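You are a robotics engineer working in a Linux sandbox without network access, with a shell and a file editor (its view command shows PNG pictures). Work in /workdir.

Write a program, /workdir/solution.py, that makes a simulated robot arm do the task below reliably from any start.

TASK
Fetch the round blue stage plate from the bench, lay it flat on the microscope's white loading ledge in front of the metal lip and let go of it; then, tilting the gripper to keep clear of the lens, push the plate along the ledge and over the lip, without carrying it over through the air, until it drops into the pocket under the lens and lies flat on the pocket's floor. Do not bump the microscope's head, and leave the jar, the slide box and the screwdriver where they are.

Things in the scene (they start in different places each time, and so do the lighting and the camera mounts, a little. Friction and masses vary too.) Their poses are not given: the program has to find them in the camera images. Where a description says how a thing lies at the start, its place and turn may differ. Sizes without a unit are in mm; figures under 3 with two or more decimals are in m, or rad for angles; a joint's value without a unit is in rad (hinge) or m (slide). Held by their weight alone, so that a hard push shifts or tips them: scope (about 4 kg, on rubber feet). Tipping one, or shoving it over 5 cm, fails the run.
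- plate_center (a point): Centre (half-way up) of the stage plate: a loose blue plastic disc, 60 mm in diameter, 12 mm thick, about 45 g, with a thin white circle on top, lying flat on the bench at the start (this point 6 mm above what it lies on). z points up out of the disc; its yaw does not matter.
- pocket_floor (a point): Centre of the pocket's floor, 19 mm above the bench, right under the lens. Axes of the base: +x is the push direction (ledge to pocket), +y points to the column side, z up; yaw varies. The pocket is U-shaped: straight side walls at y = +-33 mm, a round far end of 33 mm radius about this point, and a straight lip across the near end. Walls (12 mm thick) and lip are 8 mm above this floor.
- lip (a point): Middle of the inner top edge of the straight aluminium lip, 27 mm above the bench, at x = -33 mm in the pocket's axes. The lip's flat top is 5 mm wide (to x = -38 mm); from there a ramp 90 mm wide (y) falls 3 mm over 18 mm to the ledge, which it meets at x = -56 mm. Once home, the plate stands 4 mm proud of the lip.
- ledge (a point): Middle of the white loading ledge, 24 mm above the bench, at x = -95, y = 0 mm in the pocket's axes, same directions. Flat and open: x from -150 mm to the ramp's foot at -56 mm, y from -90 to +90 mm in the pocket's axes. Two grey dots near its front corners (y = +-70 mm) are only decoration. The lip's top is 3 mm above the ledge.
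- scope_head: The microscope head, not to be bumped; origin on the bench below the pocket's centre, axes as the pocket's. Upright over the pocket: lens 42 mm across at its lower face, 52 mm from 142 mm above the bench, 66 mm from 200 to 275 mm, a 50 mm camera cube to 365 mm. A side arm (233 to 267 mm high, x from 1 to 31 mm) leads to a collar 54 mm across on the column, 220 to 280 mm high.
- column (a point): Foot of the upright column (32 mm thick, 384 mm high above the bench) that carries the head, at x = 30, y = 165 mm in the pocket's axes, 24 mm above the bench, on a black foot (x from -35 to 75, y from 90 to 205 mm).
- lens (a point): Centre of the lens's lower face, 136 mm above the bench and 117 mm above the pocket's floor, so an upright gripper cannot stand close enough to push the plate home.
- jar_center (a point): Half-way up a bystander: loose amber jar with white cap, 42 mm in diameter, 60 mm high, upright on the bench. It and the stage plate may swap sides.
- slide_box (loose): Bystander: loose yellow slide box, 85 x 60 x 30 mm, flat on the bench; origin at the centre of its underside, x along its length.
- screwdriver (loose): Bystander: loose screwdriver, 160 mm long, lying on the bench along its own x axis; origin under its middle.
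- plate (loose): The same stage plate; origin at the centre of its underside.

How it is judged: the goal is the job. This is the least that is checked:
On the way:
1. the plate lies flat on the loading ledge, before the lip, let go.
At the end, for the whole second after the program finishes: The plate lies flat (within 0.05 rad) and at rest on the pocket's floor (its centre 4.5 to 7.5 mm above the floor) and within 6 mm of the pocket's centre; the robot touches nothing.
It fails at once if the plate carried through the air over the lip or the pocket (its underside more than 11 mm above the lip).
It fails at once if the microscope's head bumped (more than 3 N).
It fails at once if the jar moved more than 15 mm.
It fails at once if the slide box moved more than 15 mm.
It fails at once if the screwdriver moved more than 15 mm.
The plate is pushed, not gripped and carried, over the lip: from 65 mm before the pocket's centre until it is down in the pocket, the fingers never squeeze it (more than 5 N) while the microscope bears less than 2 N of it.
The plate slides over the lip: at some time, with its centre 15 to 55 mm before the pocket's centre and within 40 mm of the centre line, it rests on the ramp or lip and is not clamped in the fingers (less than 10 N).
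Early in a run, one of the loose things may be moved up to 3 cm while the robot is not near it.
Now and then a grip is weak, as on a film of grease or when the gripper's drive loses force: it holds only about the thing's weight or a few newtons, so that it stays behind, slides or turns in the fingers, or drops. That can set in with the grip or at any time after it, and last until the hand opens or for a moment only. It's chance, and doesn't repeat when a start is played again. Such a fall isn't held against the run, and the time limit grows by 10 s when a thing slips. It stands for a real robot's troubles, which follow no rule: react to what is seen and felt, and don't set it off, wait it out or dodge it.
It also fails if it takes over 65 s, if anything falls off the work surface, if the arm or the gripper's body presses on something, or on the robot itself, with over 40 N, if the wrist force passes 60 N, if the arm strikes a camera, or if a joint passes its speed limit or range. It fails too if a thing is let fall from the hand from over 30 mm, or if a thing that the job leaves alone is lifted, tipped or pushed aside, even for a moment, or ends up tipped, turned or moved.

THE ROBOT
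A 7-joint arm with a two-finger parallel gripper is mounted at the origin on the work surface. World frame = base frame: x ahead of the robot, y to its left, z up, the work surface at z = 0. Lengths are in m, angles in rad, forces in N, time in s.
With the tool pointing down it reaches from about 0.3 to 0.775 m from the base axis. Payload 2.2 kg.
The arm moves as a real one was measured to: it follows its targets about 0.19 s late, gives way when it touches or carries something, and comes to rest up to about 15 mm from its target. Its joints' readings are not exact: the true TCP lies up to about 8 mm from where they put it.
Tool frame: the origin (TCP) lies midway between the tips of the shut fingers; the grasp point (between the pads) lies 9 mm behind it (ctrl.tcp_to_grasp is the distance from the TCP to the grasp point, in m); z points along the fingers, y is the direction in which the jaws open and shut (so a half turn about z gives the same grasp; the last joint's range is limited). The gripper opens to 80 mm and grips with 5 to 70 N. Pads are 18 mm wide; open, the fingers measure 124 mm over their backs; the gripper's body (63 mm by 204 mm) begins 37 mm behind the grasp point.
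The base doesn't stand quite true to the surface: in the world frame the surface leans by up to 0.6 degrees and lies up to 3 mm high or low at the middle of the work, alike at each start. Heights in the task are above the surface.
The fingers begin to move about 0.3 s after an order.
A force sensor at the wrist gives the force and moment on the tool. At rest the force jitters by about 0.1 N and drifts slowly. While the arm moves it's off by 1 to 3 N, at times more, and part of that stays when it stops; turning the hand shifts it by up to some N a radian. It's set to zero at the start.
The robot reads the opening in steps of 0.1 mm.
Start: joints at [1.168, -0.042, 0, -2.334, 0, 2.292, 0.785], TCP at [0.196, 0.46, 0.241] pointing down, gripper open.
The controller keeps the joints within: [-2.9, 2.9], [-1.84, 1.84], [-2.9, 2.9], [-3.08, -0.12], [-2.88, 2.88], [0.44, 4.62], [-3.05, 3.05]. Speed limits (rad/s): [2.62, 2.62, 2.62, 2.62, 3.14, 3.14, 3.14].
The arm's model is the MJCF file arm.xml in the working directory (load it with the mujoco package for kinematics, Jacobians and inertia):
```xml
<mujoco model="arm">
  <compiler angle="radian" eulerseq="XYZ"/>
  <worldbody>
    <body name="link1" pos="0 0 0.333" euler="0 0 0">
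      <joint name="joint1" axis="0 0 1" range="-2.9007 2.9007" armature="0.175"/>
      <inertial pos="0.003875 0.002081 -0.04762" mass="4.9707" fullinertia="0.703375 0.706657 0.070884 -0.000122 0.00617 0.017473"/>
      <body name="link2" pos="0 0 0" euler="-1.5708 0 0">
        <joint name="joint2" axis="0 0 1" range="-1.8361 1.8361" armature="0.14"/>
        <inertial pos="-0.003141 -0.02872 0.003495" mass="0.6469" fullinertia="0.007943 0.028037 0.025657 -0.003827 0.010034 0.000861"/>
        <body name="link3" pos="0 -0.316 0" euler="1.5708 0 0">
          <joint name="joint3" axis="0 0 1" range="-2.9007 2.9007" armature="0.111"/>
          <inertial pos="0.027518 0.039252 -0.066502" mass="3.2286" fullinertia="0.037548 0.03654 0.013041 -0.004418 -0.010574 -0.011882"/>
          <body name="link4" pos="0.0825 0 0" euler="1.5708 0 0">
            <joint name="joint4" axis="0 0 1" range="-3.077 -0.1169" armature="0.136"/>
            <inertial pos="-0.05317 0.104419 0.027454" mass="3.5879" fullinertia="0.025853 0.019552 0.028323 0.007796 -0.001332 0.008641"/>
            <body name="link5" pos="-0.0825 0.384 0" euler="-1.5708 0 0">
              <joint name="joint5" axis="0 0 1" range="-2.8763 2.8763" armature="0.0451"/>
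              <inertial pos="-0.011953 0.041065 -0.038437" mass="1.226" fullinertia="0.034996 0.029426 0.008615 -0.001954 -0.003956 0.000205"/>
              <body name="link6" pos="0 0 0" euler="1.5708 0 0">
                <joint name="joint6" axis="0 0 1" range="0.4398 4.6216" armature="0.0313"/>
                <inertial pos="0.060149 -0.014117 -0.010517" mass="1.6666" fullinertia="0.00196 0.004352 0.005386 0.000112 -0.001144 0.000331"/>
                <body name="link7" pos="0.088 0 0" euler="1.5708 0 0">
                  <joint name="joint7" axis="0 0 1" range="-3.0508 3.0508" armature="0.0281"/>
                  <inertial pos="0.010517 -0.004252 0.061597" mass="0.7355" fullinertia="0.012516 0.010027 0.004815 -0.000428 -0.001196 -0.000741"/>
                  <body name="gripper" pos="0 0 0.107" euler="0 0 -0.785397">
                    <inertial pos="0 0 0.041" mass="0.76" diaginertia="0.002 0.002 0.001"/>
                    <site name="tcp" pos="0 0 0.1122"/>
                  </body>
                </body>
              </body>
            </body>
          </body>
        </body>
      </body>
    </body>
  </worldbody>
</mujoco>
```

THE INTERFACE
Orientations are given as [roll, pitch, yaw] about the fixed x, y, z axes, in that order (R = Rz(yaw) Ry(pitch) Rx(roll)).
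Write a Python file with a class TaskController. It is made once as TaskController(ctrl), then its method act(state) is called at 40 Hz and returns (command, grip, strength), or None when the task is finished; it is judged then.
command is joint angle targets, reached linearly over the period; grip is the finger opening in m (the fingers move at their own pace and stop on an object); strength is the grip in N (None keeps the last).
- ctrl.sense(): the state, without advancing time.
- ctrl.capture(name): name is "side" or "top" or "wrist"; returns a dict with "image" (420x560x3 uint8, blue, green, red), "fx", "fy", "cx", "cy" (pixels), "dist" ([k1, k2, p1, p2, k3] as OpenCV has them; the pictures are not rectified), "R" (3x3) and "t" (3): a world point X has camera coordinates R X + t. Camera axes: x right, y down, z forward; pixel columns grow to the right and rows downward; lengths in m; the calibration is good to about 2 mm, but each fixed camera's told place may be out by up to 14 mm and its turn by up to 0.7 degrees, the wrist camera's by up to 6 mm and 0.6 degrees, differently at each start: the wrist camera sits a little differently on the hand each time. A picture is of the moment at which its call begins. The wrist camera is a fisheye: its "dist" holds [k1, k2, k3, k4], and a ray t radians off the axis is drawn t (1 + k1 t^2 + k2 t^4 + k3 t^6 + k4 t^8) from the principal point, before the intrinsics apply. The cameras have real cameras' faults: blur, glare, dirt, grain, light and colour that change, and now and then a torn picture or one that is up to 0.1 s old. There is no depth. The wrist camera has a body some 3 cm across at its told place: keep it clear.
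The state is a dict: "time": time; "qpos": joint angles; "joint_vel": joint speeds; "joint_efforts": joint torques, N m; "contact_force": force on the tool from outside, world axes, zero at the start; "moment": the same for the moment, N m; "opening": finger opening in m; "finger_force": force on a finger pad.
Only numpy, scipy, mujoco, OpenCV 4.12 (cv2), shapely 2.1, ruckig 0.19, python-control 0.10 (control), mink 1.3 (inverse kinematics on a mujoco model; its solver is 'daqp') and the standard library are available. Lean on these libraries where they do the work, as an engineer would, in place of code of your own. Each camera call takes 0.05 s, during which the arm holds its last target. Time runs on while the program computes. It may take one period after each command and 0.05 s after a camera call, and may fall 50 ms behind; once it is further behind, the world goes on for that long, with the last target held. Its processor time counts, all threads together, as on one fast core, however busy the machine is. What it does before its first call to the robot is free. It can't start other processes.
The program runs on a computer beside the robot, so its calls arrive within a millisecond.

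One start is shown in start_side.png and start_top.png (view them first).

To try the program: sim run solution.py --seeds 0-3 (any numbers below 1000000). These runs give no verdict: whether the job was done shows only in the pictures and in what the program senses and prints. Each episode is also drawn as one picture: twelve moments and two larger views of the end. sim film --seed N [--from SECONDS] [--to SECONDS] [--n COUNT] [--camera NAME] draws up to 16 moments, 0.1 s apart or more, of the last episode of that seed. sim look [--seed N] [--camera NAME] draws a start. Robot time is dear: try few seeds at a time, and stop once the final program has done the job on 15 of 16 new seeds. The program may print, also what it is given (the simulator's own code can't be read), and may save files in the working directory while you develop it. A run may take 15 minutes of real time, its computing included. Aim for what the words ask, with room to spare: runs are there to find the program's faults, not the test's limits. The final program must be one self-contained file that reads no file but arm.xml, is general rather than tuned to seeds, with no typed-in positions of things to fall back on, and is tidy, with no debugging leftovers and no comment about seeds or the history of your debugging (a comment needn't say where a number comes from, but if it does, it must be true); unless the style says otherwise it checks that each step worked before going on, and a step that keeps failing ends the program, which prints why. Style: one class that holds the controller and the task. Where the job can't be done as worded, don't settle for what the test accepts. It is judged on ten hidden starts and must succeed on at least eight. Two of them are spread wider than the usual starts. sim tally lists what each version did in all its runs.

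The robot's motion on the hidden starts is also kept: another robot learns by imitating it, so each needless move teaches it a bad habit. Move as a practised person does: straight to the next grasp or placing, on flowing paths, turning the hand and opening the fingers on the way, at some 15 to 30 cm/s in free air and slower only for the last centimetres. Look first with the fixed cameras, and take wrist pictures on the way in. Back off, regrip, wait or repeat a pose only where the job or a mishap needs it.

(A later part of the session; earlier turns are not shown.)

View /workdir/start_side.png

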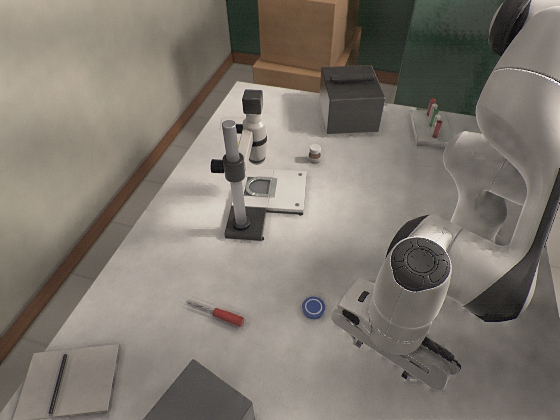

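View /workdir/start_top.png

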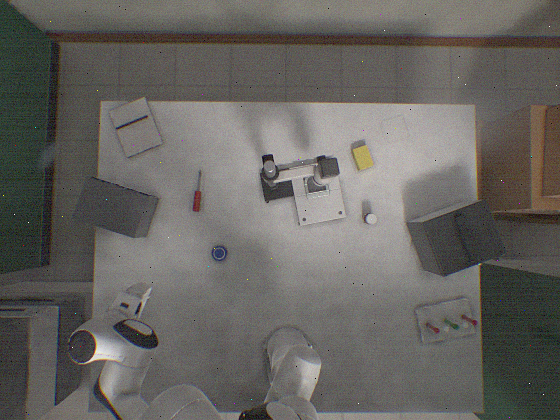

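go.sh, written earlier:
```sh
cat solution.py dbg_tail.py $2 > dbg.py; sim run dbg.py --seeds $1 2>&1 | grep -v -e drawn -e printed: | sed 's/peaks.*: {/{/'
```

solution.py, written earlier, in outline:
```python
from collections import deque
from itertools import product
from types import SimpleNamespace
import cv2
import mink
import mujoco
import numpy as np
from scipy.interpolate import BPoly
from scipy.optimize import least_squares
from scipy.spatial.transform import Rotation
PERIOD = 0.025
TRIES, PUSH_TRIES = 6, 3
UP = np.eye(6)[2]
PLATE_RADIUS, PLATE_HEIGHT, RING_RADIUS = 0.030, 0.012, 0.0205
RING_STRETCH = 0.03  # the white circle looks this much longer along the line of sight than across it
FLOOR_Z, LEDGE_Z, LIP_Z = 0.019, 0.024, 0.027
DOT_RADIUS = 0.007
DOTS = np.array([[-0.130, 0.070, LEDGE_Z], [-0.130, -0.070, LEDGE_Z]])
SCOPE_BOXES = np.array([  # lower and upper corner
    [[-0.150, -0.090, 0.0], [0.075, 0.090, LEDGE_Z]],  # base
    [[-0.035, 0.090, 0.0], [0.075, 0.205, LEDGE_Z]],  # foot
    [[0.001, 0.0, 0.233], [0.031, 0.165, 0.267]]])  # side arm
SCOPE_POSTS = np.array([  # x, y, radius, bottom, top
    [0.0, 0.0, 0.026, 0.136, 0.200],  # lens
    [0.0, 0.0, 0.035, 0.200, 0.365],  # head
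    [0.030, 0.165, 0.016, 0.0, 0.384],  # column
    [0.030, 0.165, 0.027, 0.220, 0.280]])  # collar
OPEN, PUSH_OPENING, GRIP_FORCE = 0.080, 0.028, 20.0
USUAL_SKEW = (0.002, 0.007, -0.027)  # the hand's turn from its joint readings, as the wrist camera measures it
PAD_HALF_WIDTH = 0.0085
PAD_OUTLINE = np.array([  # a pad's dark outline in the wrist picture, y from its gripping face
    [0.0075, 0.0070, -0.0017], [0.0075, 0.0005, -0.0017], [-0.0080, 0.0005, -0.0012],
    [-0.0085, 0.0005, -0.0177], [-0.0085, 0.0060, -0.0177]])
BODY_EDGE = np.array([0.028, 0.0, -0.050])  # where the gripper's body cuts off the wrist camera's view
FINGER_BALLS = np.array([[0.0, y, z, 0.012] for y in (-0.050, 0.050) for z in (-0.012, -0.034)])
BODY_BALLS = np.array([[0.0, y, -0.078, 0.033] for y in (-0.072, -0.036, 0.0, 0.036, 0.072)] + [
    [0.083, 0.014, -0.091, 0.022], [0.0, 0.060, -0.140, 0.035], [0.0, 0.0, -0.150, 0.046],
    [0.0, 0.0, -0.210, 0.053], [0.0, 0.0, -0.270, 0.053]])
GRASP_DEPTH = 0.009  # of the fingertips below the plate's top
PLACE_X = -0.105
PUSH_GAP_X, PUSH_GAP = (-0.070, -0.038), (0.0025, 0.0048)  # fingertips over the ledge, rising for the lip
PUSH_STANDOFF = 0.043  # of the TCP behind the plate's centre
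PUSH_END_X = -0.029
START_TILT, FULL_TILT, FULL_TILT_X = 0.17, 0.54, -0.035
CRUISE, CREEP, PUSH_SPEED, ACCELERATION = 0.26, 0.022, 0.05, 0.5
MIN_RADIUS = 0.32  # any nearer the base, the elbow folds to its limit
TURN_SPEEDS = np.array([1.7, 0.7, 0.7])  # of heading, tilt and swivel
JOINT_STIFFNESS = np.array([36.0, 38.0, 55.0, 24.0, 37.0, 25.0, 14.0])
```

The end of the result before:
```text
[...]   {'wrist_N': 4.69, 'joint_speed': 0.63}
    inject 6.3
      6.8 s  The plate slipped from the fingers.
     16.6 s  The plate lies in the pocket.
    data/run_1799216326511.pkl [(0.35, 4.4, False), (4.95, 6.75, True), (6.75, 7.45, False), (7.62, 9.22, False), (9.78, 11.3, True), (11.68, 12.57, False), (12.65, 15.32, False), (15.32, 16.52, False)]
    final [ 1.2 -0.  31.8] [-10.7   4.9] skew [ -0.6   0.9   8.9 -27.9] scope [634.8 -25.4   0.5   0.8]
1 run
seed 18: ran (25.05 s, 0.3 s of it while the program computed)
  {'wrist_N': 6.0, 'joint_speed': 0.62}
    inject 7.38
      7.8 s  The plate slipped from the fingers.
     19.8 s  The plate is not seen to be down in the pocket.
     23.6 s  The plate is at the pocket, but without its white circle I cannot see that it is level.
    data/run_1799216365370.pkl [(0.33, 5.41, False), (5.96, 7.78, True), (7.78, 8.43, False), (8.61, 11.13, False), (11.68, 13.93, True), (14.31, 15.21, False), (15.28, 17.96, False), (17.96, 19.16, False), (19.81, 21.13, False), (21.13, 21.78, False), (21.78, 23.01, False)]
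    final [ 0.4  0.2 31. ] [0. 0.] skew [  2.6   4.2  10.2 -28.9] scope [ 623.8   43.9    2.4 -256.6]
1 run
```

```bash
cd /workdir; cat > sweep.py <<'E'
from solution import *
import time
from multiprocessing import Pool
np.set_printoptions(precision=3,suppress=True,linewidth=170)
def f(i):
    r=np.random.default_rng(i);c=TaskController(None)
    while 1:
        S=np.round(r.uniform([.51,-.18,-.38],[.71,.18,.38]),3);P=np.round([r.uniform(.32,.57),r.choice([-1,1])*r.uniform(.15,.48)],3)
        l=c.to_frame(np.array([*S[:2],0,S[2]]),[*P,0])
        if min(np.linalg.norm(np.maximum(b[0]-l,l-b[1]).clip(0)) for b in SCOPE_BOXES[:2])>.07:break
    c.state=dict(time=0,qpos=np.array([1.168,-.042,0,-2.334,0,2.292,.785]),opening=.08);c.start_servo(c.state)
    c.scope=c.new_estimate([*S[:2],0,S[2],0,0,0,0],[1]*8);c.plate=c.new_plate(np.array([*P,.012]));c.clutter=np.zeros((0,4));out=[]
    def mv(path,frame,*a,**k):out.append(c.from_frame(frame(),path));yield
    c.move=mv;t=time.process_time()
    try:
        next(c.pick());t1=time.process_time();c.goal=out[0][-1];c.held=SimpleNamespace(top=np.array([0,0,-.009]),normal=np.array([0,0,-1.]));next(c.place())
    except RuntimeError as e:return [*S,*P,*[-1]*9]
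    t2=time.process_time();a,b=out;b=b[:100]
    loc=c.to_frame(c.scope_frame(),b[:,:3]);over=np.min([np.linalg.norm(np.maximum(B[0]-loc,loc-B[1]).clip(0)[:,:2],axis=1) for B in SCOPE_BOXES[:2]],0)<.05
    over&=np.linalg.norm(loc[:,:2]-loc[-1,:2],axis=1)>.03;over&=np.linalg.norm(loc[:,:2]-loc[0,:2],axis=1)>.02
    return [*S,*P,c.scope_clearance(a,BODY_BALLS).min(),c.scope_clearance(a[-1:],BODY_BALLS).min(),c.scope_clearance(b,BODY_BALLS).min(),c.scope_clearance(a,FINGER_BALLS).min(),(loc[over,2]-.027).min(),min(np.hypot(*a[:,:2].T).min(),np.hypot(*b[:,:2].T).min()),t1-t,t2-t1,np.linalg.norm(np.diff(b[:,:3],axis=0),axis=1).sum()]
with Pool(4) as p:R=np.array(p.map(f,range(600)))
print('pick graspend carry fingers under radius t t len');print(np.percentile(R[:,5:],[0,1,5,50,99],axis=0))
print(R[np.argsort(R[:,[5,7]].min(1))][:12])
E
OMP_NUM_THREADS=1 python sweep.py
```

```text
pick graspend carry fingers under radius t t len
[[0.011 0.033 0.016 0.031 0.026 0.301 0.002 0.001 0.208]
 [0.035 0.044 0.017 0.04  0.027 0.315 0.002 0.001 0.23 ]
 [0.045 0.046 0.017 0.056 0.028 0.319 0.002 0.001 0.257]
 [0.128 0.153 0.017 0.151 0.031 0.368 0.002 0.001 0.409]
 [0.322 0.417 0.017 0.353 0.035 0.5   0.029 0.021 0.657]]
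[[ 0.514 -0.141  0.112  0.56  -0.45   0.011  0.13   0.017  0.051  0.032  0.301  0.029  0.009  0.388]
 [ 0.546 -0.037  0.299  0.421  0.319  0.082  0.082  0.016  0.11   0.031  0.414  0.002  0.01   0.44 ]
 [ 0.541 -0.119  0.005  0.485  0.186  0.046  0.046  0.017  0.052  0.032  0.44   0.002  0.005  0.361]
 [ 0.52   0.01   0.281  0.552 -0.373  0.053  0.194  0.017  0.093  0.031  0.315  0.029  0.001  0.423]
 [ 0.613  0.045 -0.034  0.553  0.351  0.045  0.045  0.017  0.053  0.032  0.5    0.002  0.002  0.355]
 [ 0.65   0.107 -0.291  0.481 -0.174  0.133  0.133  0.017  0.148  0.032  0.367  0.002  0.001  0.367]
 [ 0.581  0.13  -0.136  0.45  -0.293  0.122  0.248  0.017  0.163  0.029  0.333  0.002  0.001  0.481]
 [ 0.645 -0.024  0.015  0.565  0.396  0.127  0.127  0.017  0.159  0.03   0.5    0.002  0.001  0.466]
 [ 0.526 -0.086 -0.212  0.505  0.215  0.045  0.045  0.017  0.049  0.032  0.428  0.002  0.001  0.341]
 [ 0.57  -0.176  0.23   0.404  0.201  0.113  0.113  0.017  0.144  0.03   0.431  0.002  0.001  0.45 ]
 [ 0.514  0.03   0.289  0.499 -0.228  0.052  0.067  0.017  0.088  0.034  0.326  0.029  0.001  0.297]
 [ 0.652  0.047 -0.144  0.521 -0.302  0.125  0.177  0.017  0.148  0.031  0.361  0.002  0.001  0.411]]
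```

```bash
cd /workdir && cat -n solution.py | sed -n 1,430p
```

```bash
cd /workdir && cat -n solution.py | sed -n 430,900p
```

```bash
cd /workdir && cat sur.py sweep.py go.sh dbg_tail.py pp.py
```

```text
     1	"""Lay the blue stage plate on the microscope's ledge and push it over the lip into the pocket.
     2	
     3	The fixed cameras give rough places; the wrist camera, calibrated on the fingertips, refines them
     4	while the hand moves. The hand works with its camera trailing, on the side away from the lens.
     5	
     6	A hand pose is [x, y, z, heading, tilt, swivel]: the TCP, the direction that faces away from the
     7	wrist camera, how far the fingers point forward of straight down, and the preferred angle of joint 5.
     8	A frame is [x, y, z, yaw]. The scope's frame lies on the bench below the pocket's centre.
     9	"""
    10	from collections import deque
    11	from itertools import product
    12	from types import SimpleNamespace
    13	
    14	import cv2
    15	import mink
    16	import mujoco
    17	import numpy as np
    18	from scipy.interpolate import BPoly
    19	from scipy.optimize import least_squares
    20	from scipy.spatial.transform import Rotation
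    21	
    22	PERIOD = 0.025
    23	TRIES, PUSH_TRIES = 6, 3
    24	UP = np.eye(6)[2]
    25	
    26	# The plate and the scope (m, in the scope's frame).
    27	PLATE_RADIUS, PLATE_HEIGHT, RING_RADIUS = 0.030, 0.012, 0.0205
    28	RING_STRETCH = 0.03  # the white circle looks this much longer along the line of sight than across it
    29	FLOOR_Z, LEDGE_Z, LIP_Z = 0.019, 0.024, 0.027
    30	DOT_RADIUS = 0.007
    31	DOTS = np.array([[-0.130, 0.070, LEDGE_Z], [-0.130, -0.070, LEDGE_Z]])
    32	SCOPE_BOXES = np.array([  # lower and upper corner
    33	    [[-0.150, -0.090, 0.0], [0.075, 0.090, LEDGE_Z]],  # base
    34	    [[-0.035, 0.090, 0.0], [0.075, 0.205, LEDGE_Z]],  # foot
    35	    [[0.001, 0.0, 0.233], [0.031, 0.165, 0.267]]])  # side arm
    36	SCOPE_POSTS = np.array([  # x, y, radius, bottom, top
    37	    [0.0, 0.0, 0.026, 0.136, 0.200],  # lens
    38	    [0.0, 0.0, 0.035, 0.200, 0.365],  # head
    39	    [0.030, 0.165, 0.016, 0.0, 0.384],  # column
    40	    [0.030, 0.165, 0.027, 0.220, 0.280]])  # collar
    41	
    42	# The hand (m, in the tool frame).
    43	OPEN, PUSH_OPENING, GRIP_FORCE = 0.080, 0.028, 20.0
    44	USUAL_SKEW = (0.002, 0.007, -0.027)  # the hand's turn from its joint readings, as the wrist camera measures it
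    45	PAD_HALF_WIDTH = 0.0085
    46	PAD_OUTLINE = np.array([  # a pad's dark outline in the wrist picture, y from its gripping face
    47	    [0.0075, 0.0070, -0.0017], [0.0075, 0.0005, -0.0017], [-0.0080, 0.0005, -0.0012],
    48	    [-0.0085, 0.0005, -0.0177], [-0.0085, 0.0060, -0.0177]])
    49	BODY_EDGE = np.array([0.028, 0.0, -0.050])  # where the gripper's body cuts off the wrist camera's view
    50	FINGER_BALLS = np.array([[0.0, y, z, 0.012] for y in (-0.050, 0.050) for z in (-0.012, -0.034)])
    51	BODY_BALLS = np.array([[0.0, y, -0.078, 0.033] for y in (-0.072, -0.036, 0.0, 0.036, 0.072)] + [
    52	    [0.083, 0.014, -0.091, 0.022], [0.0, 0.060, -0.140, 0.035], [0.0, 0.0, -0.150, 0.046],
    53	    [0.0, 0.0, -0.210, 0.053], [0.0, 0.0, -0.270, 0.053]])
    54	
    55	# The job (m, rad, m/s).
    56	GRASP_DEPTH = 0.009  # of the fingertips below the plate's top
    57	PLACE_X = -0.105
    58	PUSH_GAP_X, PUSH_GAP = (-0.070, -0.038), (0.0025, 0.0048)  # fingertips over the ledge, rising for the lip
    59	PUSH_STANDOFF = 0.043  # of the TCP behind the plate's centre
    60	PUSH_END_X = -0.029
    61	START_TILT, FULL_TILT, FULL_TILT_X = 0.17, 0.54, -0.035
    62	CRUISE, CREEP, PUSH_SPEED, ACCELERATION = 0.26, 0.022, 0.05, 0.5
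    63	MIN_RADIUS = 0.32  # any nearer the base, the elbow folds to its limit
    64	TURN_SPEEDS = np.array([1.7, 0.7, 0.7])  # of heading, tilt and swivel
    65	
    66	# The arm's own servo, approximately as fitted to logged joint torques.
    67	JOINT_STIFFNESS = np.array([36.0, 38.0, 55.0, 24.0, 37.0, 25.0, 14.0])
    68	JOINT_DAMPING = np.array([4.5, 8.0, 8.0, 5.0, 4.5, 2.1, 1.8])
    69	TOOL_STIFFNESS, TOOL_DAMPING = np.repeat([320.0, 8.0], 3), np.repeat([25.0, 1.2], 3)
    70	JOINT_FRICTION = np.array([0.65, 1.0, 0.75, 0.65, 0.5, 0.75, 0.3])
    71	SERVO_DELAY = 0.095
    72	POSITION_GAIN, INTEGRAL_GAIN, RATE_GAIN = 0.6, 2.0, 5.0  # of the loop closed round it
    73	
    74	
    75	class TaskController:
    76	    def __init__(self, ctrl):
    77	        cv2.setNumThreads(1)
    78	        self.ctrl = ctrl
    79	        self.model = mujoco.MjModel.from_xml_path("arm.xml")
    80	        self.data = mujoco.MjData(self.model)
    81	        self.arm = mink.Configuration(self.model)
    82	        self.reach = mink.FrameTask("tcp", "site", position_cost=100.0, orientation_cost=30.0)
    83	        self.posture = mink.PostureTask(self.model, [0.02, 0.02, 0.08, 0.02, 0.3, 0.02, 0.02], gain=0.3)
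    84	        self.limits = [mink.ConfigurationLimit(self.model, gain=0.5, min_distance_from_limits=0.05),
    85	                       mink.VelocityLimit(self.model, {f"joint{k}": 2.0 for k in range(1, 8)})]
    86	        self.mount = np.zeros(6)  # the wrist camera's shift and turn from its told pose
    87	        self.skew = np.zeros(3)  # the hand's turn from where the joint readings put it
    88	        self.plate = None  # estimate of the middle of the plate's top
    89	        self.scope = None  # estimate of the scope's frame and roll, and of the skew
    90	        self.held = None  # the plate's top and normal in the tool frame, while it is carried
    91	        self.grip = OPEN
    92	        self.state = None
    93	        self.script = self.run()
    94	
    95	    def act(self, state):
    96	        if self.state is None:
    97	            self.start_servo(state)
    98	        self.state = state
    99	        try:
   100	            next(self.script)
   101	        except StopIteration:
   102	            return None
   103	        except RuntimeError as reason:
   104	            print(f"Giving up: {reason}")
   105	            return None
   106	        return self.servo(), self.grip, GRIP_FORCE
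   107	
   108	    # ---------------------------------------------------------------- the task
   109	
   110	    def run(self):
   111	        self.survey()
   112	        pushes = 0
   113	        for _ in range(TRIES):
   114	            if not self.plate_in_lane():
   115	                if not ((yield from self.pick()) and (yield from self.place())):
   116	                    yield from self.find_plate_again()
   117	                    continue
   118	            if self.plate_in_lane():
   119	                yield from self.push(PUSH_END_X + 0.003 * pushes)
   120	                pushes += 1
   121	                if self.plate_home():
   122	                    self.say("The plate lies in the pocket.")
   123	                    return
   124	                if pushes > 1 and not self.plate.ringed and np.hypot(*self.plate_in_scope()[:2]) < 0.015:
   125	                    self.say("The plate is at the pocket, but without its white circle I cannot see that it is level.")
   126	                    return
   127	                self.say("The plate is not seen to be down in the pocket.")
   128	                if pushes == PUSH_TRIES:
   129	                    raise RuntimeError(f"{pushes} pushes did not seat the plate")
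   130	        raise RuntimeError(f"the plate is not in the pocket after {TRIES} tries")
   131	
   132	    def pick(self):
   133	        """Reach for the plate and grip it. True if it is between the fingers."""
   134	        frame = self.plate_frame()
   135	        start = self.to_frame(frame, self.goal)
   136	        end = np.array([0.0, 0.0, -GRASP_DEPTH, self.grasp_heading(), 0.0, 0.0])
   137	        if self.scope_clearance(self.from_frame(frame, [end]), BODY_BALLS)[0] < 0.003:
   138	            raise RuntimeError("the plate lies too near the microscope to be gripped")
   139	        height = np.clip(0.5 * np.hypot(*start[:2]), 0.05, 0.15)
   140	        path = self.clear_path(frame, start, end, max(height - start[2], 0.0), height)
   141	        self.grip = OPEN
   142	        yield from self.wait(1.2, lambda: self.state["opening"] > 2 * PLATE_RADIUS)
   143	        touched = yield from self.move(path, self.plate_frame, self.watch_both, creep=0.015,
   144	                                       stop=self.touch_guard(end, self.plate_frame, 4.0),
   145	                                       sure=lambda: self.seen_lately(self.plate, 0.6))
   146	        miss = self.to_frame(self.plate_frame(), self.measured_pose())[:3] - end[:3]
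   147	        if np.hypot(*miss[:2]) > 0.007 or miss[2] > 0.005:
   148	            self.say("The fingers did not get round the plate.")
   149	            return False
   150	        if touched:
   151	            self.goal[2] += 0.001
   152	        self.grip = 0.0
   153	        yield from self.wait(1.0, lambda: self.holding() and self.state["finger_force"] > 1.0)
   154	        if not self.holding():
   155	            self.say("The fingers closed on nothing.")
   156	            return False
   157	        point, rotation = self.tool_pose(self.state["qpos"])
   158	        self.held = SimpleNamespace(top=(self.plate.x - point) @ rotation * [1, 0, 1],
   159	                                    normal=self.plate.normal @ rotation)
   160	        return True
   161	
   162	    def place(self):
   163	        """Carry the plate to the ledge, set it down and draw back. True if it is seen lying there."""
   164	        frame = self.carry_frame()
   165	        start = self.to_frame(frame, self.goal)
   166	        spot = self.from_frame(frame, [PLACE_X, 0.0, 0.0])
   167	        swivel = np.clip(1.5 * (np.arctan2(spot[1], spot[0]) - frame[3]), -1.0, 1.0)
   168	        end = np.array([PLACE_X, 0.0, LEDGE_Z, 0.0, 0.0, swivel])
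   169	        path = np.vstack([self.clear_path(frame, start, end, max(0.07 - start[2], 0.03), 0.04),
   170	                          self.curve([end, end - 0.008 * UP])])
   171	        touch = self.touch_guard(end, self.carry_frame, 2.5)
   172	        touched = yield from self.move(path, self.carry_frame, self.watch_load, creep=0.013,
   173	                                       stop=lambda: touch() or not self.holding(),
   174	                                       sure=lambda: self.seen_lately(self.scope, 0.8))
   175	        if not self.holding():
   176	            self.say("The plate slipped from the fingers.")
   177	            return False
   178	        if not touched:
   179	            raise RuntimeError("the ledge could not be seen or felt under the plate")
   180	        self.let_go()
   181	        yield from self.wait(1.0, lambda: self.state["opening"] > 2 * PLATE_RADIUS + 0.003)
   182	        yield from self.step_behind_plate()
   183	        return self.seen_lately(self.plate, 1.5)
   184	
   185	    def let_go(self):
   186	        point, rotation = self.tool_pose(self.state["qpos"])
   187	        self.plate = self.new_plate(point + rotation @ self.held.top)
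   188	        self.held = None
   189	        self.grip = OPEN
   190	
   191	    def step_behind_plate(self):
   192	        """Slide the open fingers back past the plate, narrowing them as they come clear."""
   193	        def narrow():
   194	            behind = self.plate_in_scope()[0] - self.to_frame(self.scope_frame(), self.pose)[0]
   195	            if behind > 0.015 and self.plate_in_lane():
   196	                self.grip = PUSH_OPENING
   197	
   198	        start = self.to_frame(self.scope_frame(), self.goal)
   199	        end = self.push_pose(self.plate_in_scope()[0] - PUSH_STANDOFF, self.plate_in_scope()[1], START_TILT)
   200	        yield from self.move(self.curve([start, end]), self.scope_frame, self.watch_both, speed=0.12, stop=narrow)
   201	
   202	    def push(self, end_x):
   203	        """Push the plate home with both fingertips, leaning the hand back as it nears the lens."""
   204	        plate_x, plate_y, _ = self.plate_in_scope()
   205	        first_x = min(plate_x, 0.0) - PUSH_STANDOFF
   206	        first = self.push_pose(first_x, plate_y, self.push_tilt(first_x))
   207	        start = self.to_frame(self.scope_frame(), self.goal)
   208	        self.grip = PUSH_OPENING
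   209	        if np.linalg.norm(start[:3] - first[:3]) > 0.012:
   210	            path = self.clear_path(self.scope_frame(), start, first, max(0.06 - start[2], 0.0), 0.02)
   211	            yield from self.move(path, self.scope_frame, self.watch_scope, speed=0.18, creep=0.005)
   212	            start = self.to_frame(self.scope_frame(), self.goal)
   213	        yield from self.wait(1.0, lambda: self.state["opening"] < PUSH_OPENING + 0.02)
   214	
   215	        xs = np.linspace(start[0], end_x, 100)
   216	        ys = np.interp(xs, [start[0], start[0] + 0.008, max(start[0] + 0.016, -0.085)], [start[1], plate_y, 0.0])
   217	        path = np.array([self.push_pose(x, y, self.push_tilt(x)) for x, y in zip(xs, ys)])
   218	        path += np.outer(np.interp(xs, [start[0], start[0] + 0.01], [1.0, 0.0]), start - path[0])
   219	        rest = self.force.copy()
   220	        if (yield from self.move(path, self.scope_frame, self.watch_scope, speed=PUSH_SPEED,
   221	                                 stop=lambda: np.linalg.norm(self.force - rest) > 8.0)):
   222	            self.say("The push met resistance.")
   223	        yield from self.withdraw()
   224	
   225	    def withdraw(self):
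   226	        """Draw back from under the lens, opening the fingers for a clear view of the plate."""
   227	        start = self.to_frame(self.scope_frame(), self.goal)
   228	        end = self.push_pose(min(start[0], -0.105), 0.0, 0.6 * FULL_TILT) + 0.045 * UP
   229	        ahead = [start[0] + PLATE_RADIUS, start[1], LIP_Z + PLATE_HEIGHT / 2]
   230	        self.plate = self.new_plate(self.from_frame(self.scope_frame(), ahead))
   231	        self.grip = OPEN
   232	        path = self.curve([start, start + 0.3 * (end - start) * [1, 1, 1, 0, 0, 0], end])
   233	        yield from self.move(path, self.scope_frame, speed=0.2)
   234	        yield from self.study_plate()
   235	        if not self.plate.ringed:
   236	            place = self.spot_plate(self.capture("wrist"), FLOOR_Z + PLATE_HEIGHT + self.scope.x[2])
   237	            if place is None:
   238	                yield from self.find_plate_again()
   239	            else:
   240	                self.plate = self.new_plate(place)
   241	
   242	    def study_plate(self):
   243	        """Take wrist pictures until two in a row show the plate at rest. True if they do."""
   244	        last = None
   245	        for _ in range(8):
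   246	            self.look(self.watch_both)
   247	            place = self.plate.x if self.seen_lately(self.plate, PERIOD) else None
   248	            if place is not None and last is not None and np.linalg.norm(place - last) < 0.002:
   249	                return True
   250	            last = place
   251	            yield
   252	        return False
   253	
   254	    def find_plate_again(self):
   255	        """Open the hand and see where the plate lies, rising if it is out of sight."""
   256	        self.held = None
   257	        self.grip = OPEN
   258	        for height in (0.08, 0.18):
   259	            start = self.to_frame(self.scope_frame(), self.goal)
   260	            end = start.copy()
   261	            end[2], end[4] = max(height, start[2]), 0.0
   262	            while self.scope_clearance(self.from_frame(self.scope_frame(), [end]), BODY_BALLS)[0] < 0.03:
   263	                end[0] -= 0.01
   264	            yield from self.move(self.curve([start, end]), self.scope_frame)
   265	            for name in ("wrist", "top", "side"):
   266	                place = self.spot_plate(self.capture(name))
   267	                if place is not None:
   268	                    self.plate = self.new_plate(place)
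   269	                    if (yield from self.study_plate()) or (name != "wrist" and height > 0.1):
   270	                        return
   271	        raise RuntimeError("the plate is nowhere to be seen")
   272	
   273	    def push_pose(self, x, y, tilt):
   274	        gap = np.interp(x, PUSH_GAP_X, PUSH_GAP)
   275	        return np.array([x, y, LEDGE_Z + gap + PAD_HALF_WIDTH * np.sin(tilt), 0.0, tilt, self.goal[5]])
   276	
   277	    @staticmethod
   278	    def push_tilt(x):
   279	        return np.interp(x, [PLACE_X - PUSH_STANDOFF, FULL_TILT_X], [START_TILT, FULL_TILT])
   280	
   281	    def holding(self):
   282	        return abs(self.state["opening"] - 2 * PLATE_RADIUS) < 0.005
   283	
   284	    def plate_in_scope(self):
   285	        return self.to_frame(self.scope_frame(), self.plate.x)
   286	
   287	    def plate_in_lane(self):
   288	        """Whether the plate lies on the scope where a push can take it home."""
   289	        x, y, z = self.plate_in_scope()
   290	        return -0.135 < x < 0.03 and abs(y) < 0.02 and z > FLOOR_Z + 0.005 and self.plate.normal[2] > 0.93
   291	
   292	    def plate_home(self):
   293	        x, y, z = self.plate_in_scope()
   294	        return (self.plate.ringed and np.hypot(x, y) < 0.008
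   295	                and z < FLOOR_Z + PLATE_HEIGHT + 0.005 and self.plate.normal[2] > np.cos(0.07))
   296	
   297	    def seen_lately(self, estimate, age):
   298	        return self.state["time"] - estimate.seen < age
   299	
   300	    def say(self, text):
   301	        print(f"{self.state['time']:5.1f} s  {text}")
   302	
   303	    # ---------------------------------------------------------------- planning
   304	
   305	    def plate_frame(self):
   306	        return np.append(self.plate.x, 0.0)
   307	
   308	    def scope_frame(self):
   309	        return self.scope.x[:4].copy()
   310	
   311	    def carry_frame(self):
   312	        """The scope's frame, shifted so that poses in it stand for the carried plate's lowest point."""
   313	        frame = self.scope_frame()
   314	        sag = PLATE_RADIUS * np.hypot(*self.held.normal[:2])
   315	        offset = [self.held.top[0], 0.0, self.held.top[2] + PLATE_HEIGHT + sag]
   316	        frame[:3] = self.from_frame(frame, offset)
   317	        return frame
   318	
   319	    @staticmethod
   320	    def from_frame(frame, local):
   321	        """Points or poses given in a frame, in world coordinates."""
   322	        out = np.array(local, float)
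   323	        c, s = np.cos(frame[3]), np.sin(frame[3])
   324	        out[..., :2] = out[..., :2] @ [[c, s], [-s, c]]
   325	        out[..., :4] += frame[:min(4, out.shape[-1])]
   326	        return out
   327	
   328	    @staticmethod
   329	    def to_frame(frame, world):
   330	        out = np.array(world, float)
   331	        c, s = np.cos(frame[3]), np.sin(frame[3])
   332	        out[..., :4] -= frame[:min(4, out.shape[-1])]
   333	        out[..., :2] = out[..., :2] @ [[c, -s], [s, c]]
   334	        return out
   335	
   336	    @staticmethod
   337	    def hand_rotation(pose):
   338	        angles = np.stack([pose[..., 3], np.pi - pose[..., 4]], -1)
   339	        return Rotation.from_euler("ZY", angles).as_matrix()
   340	
   341	    @staticmethod
   342	    def curve(controls):
   343	        return BPoly(np.array(controls)[:, None], [0.0, 1.0])(np.linspace(0.0, 1.0, 100))
   344	
   345	    def ball_centres(self, poses, balls):
   346	        return poses[:, None, :3] + np.einsum("nij,bj->nbi", self.hand_rotation(poses), balls[:, :3])
   347	
   348	    def scope_clearance(self, poses, balls):
   349	        """The gap between some of the hand's balls and the scope, for each pose."""
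   350	        points = self.to_frame(self.scope_frame(), self.ball_centres(poses, balls))[:, :, None]
   351	        outside = np.maximum(SCOPE_BOXES[:, 0] - points, points - SCOPE_BOXES[:, 1]).clip(0.0)
   352	        aside = np.linalg.norm(points[..., :2] - SCOPE_POSTS[:, :2], axis=-1) - SCOPE_POSTS[:, 2]
   353	        beyond = np.maximum(SCOPE_POSTS[:, 3] - points[..., 2], points[..., 2] - SCOPE_POSTS[:, 4])
   354	        gaps = np.minimum(np.linalg.norm(outside, axis=-1).min(-1), np.hypot(aside.clip(0.0), beyond.clip(0.0)).min(-1))
   355	        return (gaps - balls[:, 3]).min(-1)
   356	
   357	    def clear_path(self, frame, start, end, rise, descent):
   358	        """An arch from start to end, bowed only as far as it needs to clear the scope and the arm's base."""
   359	        away = np.zeros(6)
   360	        away[:2] = -np.cos(self.scope.x[3] - frame[3]), -np.sin(self.scope.x[3] - frame[3])
   361	        leave, arrive = start + rise * UP, end + descent * UP
   362	        bows = product((-0.12, -0.06, -0.03, 0.0, 0.03, 0.06, 0.12, 0.18, 0.26), repeat=2)
   363	        best, best_margin = None, -np.inf
   364	        for first, second in sorted(bows, key=np.linalg.norm):
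   365	            path = self.curve([start, leave, 0.7 * leave + 0.3 * arrive + first * away,
   366	                               0.3 * leave + 0.7 * arrive + second * away, arrive, end + 0.7 * descent * UP, end])
   367	            poses = self.from_frame(frame, path[::3])
   368	            gaps = self.scope_clearance(poses, BODY_BALLS)
   369	            from_start, from_end = (np.linalg.norm(poses[:, :2] - poses[k, :2], axis=1) for k in (0, -1))
   370	            wanted = np.minimum(gaps[0] + 0.15 * from_start, gaps[-1] + 0.15 * from_end).clip(None, 0.06) - 0.003
   371	            radii = np.hypot(poses[:, 0], poses[:, 1])
   372	            margin = min((gaps - wanted).min(), 3 * (radii.min() - min(MIN_RADIUS, radii[0], radii[-1]) + 0.002))
   373	            if margin >= 0.0:
   374	                return path
   375	            if margin > best_margin:
   376	                best, best_margin = path, margin
   377	        return best
   378	
   379	    def grasp_heading(self):
   380	        """The heading for the grasp that keeps the hand clear of things with the least turning."""
   381	        bearing = np.arctan2(self.plate.x[1], self.plate.x[0])
   382	        headings = bearing + np.arange(-3.2, 0.51, 0.05)  # within the last joint's range
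   383	        poses = np.zeros((len(headings), 6))
   384	        poses[:, :3] = self.plate.x - [0.0, 0.0, GRASP_DEPTH]
   385	        poses[:, 3] = headings
   386	        cost = 0.5 * np.abs(headings - self.goal[3]) + 0.6 * np.abs(headings - self.scope.x[3])
   387	        cost += 0.1 * (headings - self.scope.x[3] + 0.5) ** 2
   388	        cost += 20 * (1 - self.scope_clearance(poses, BODY_BALLS) / 0.045).clip(0.0) ** 2
   389	        cost += 20 * (1 - self.scope_clearance(poses, FINGER_BALLS) / 0.02).clip(0.0) ** 2
   390	        nearby = self.clutter[np.linalg.norm(self.clutter[:, :2] - self.plate.x[:2], axis=1) < 0.16]
   391	        for balls, weights in ((FINGER_BALLS, nearby[:, 2]), (BODY_BALLS[:7], nearby[:, 2] * nearby[:, 3])):
   392	            centres = self.ball_centres(poses, balls)[:, :, None, :2]
   393	            gaps = (np.linalg.norm(centres - nearby[:, :2], axis=-1) - balls[:, 3:]).min(1)
   394	            cost += 0.3 * (1 - gaps / 0.045).clip(0.0, 1.5) ** 2 @ weights
   395	        slope = np.abs(np.cos(headings) * self.plate.normal[1] - np.sin(headings) * self.plate.normal[0])
   396	        cost += 60 * (slope - 0.1).clip(0.0)
   397	        return headings[np.argmin(cost)]
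   398	
   399	    # ---------------------------------------------------------------- motion
   400	
   401	    def move(self, path, frame, watch=None, speed=CRUISE, creep=0.0, stop=None, sure=None):
   402	        """Follow a path given in a frame that may be corrected on the way. True if stop() ended it.
   403	
   404	        The last stretch of length creep is slow, and is entered only while sure() holds.
   405	        """
   406	        poses = self.from_frame(frame(), path)
   407	        times, left = self.timetable(poses, speed, creep)
   408	        anchor, last, elapsed, waited = frame(), self.state["time"], 0.0, 0.0
   409	        while elapsed < times[-1] + 0.15 and waited < 1.5:
   410	            to_go = np.interp(elapsed, times, left)
   411	            self.looking = watch is not None and creep < to_go < 0.33  # a picture would delay feeling a touch
   412	            if self.looking and self.state["time"] >= self.next_look:
   413	                self.look(watch)
   414	            dt, last = self.state["time"] - last, self.state["time"]
   415	            if sure and creep < to_go < creep + 0.008 and not sure():
   416	                waited += dt
   417	            else:
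   418	                elapsed += dt
   419	            anchor += (frame() - anchor) * min(1.0, 5.0 * dt)
   420	            self.goal = self.from_frame(anchor, [np.interp(elapsed + PERIOD, times, column) for column in path.T])
   421	            yield
   422	            self.looking = False
   423	            if np.linalg.norm(self.force) > 30.0:
   424	                raise RuntimeError("the hand ran into something")
   425	            if stop and stop():
   426	                self.halt()
   427	                return True
   428	        return False
   429	
   430	    @staticmethod
```

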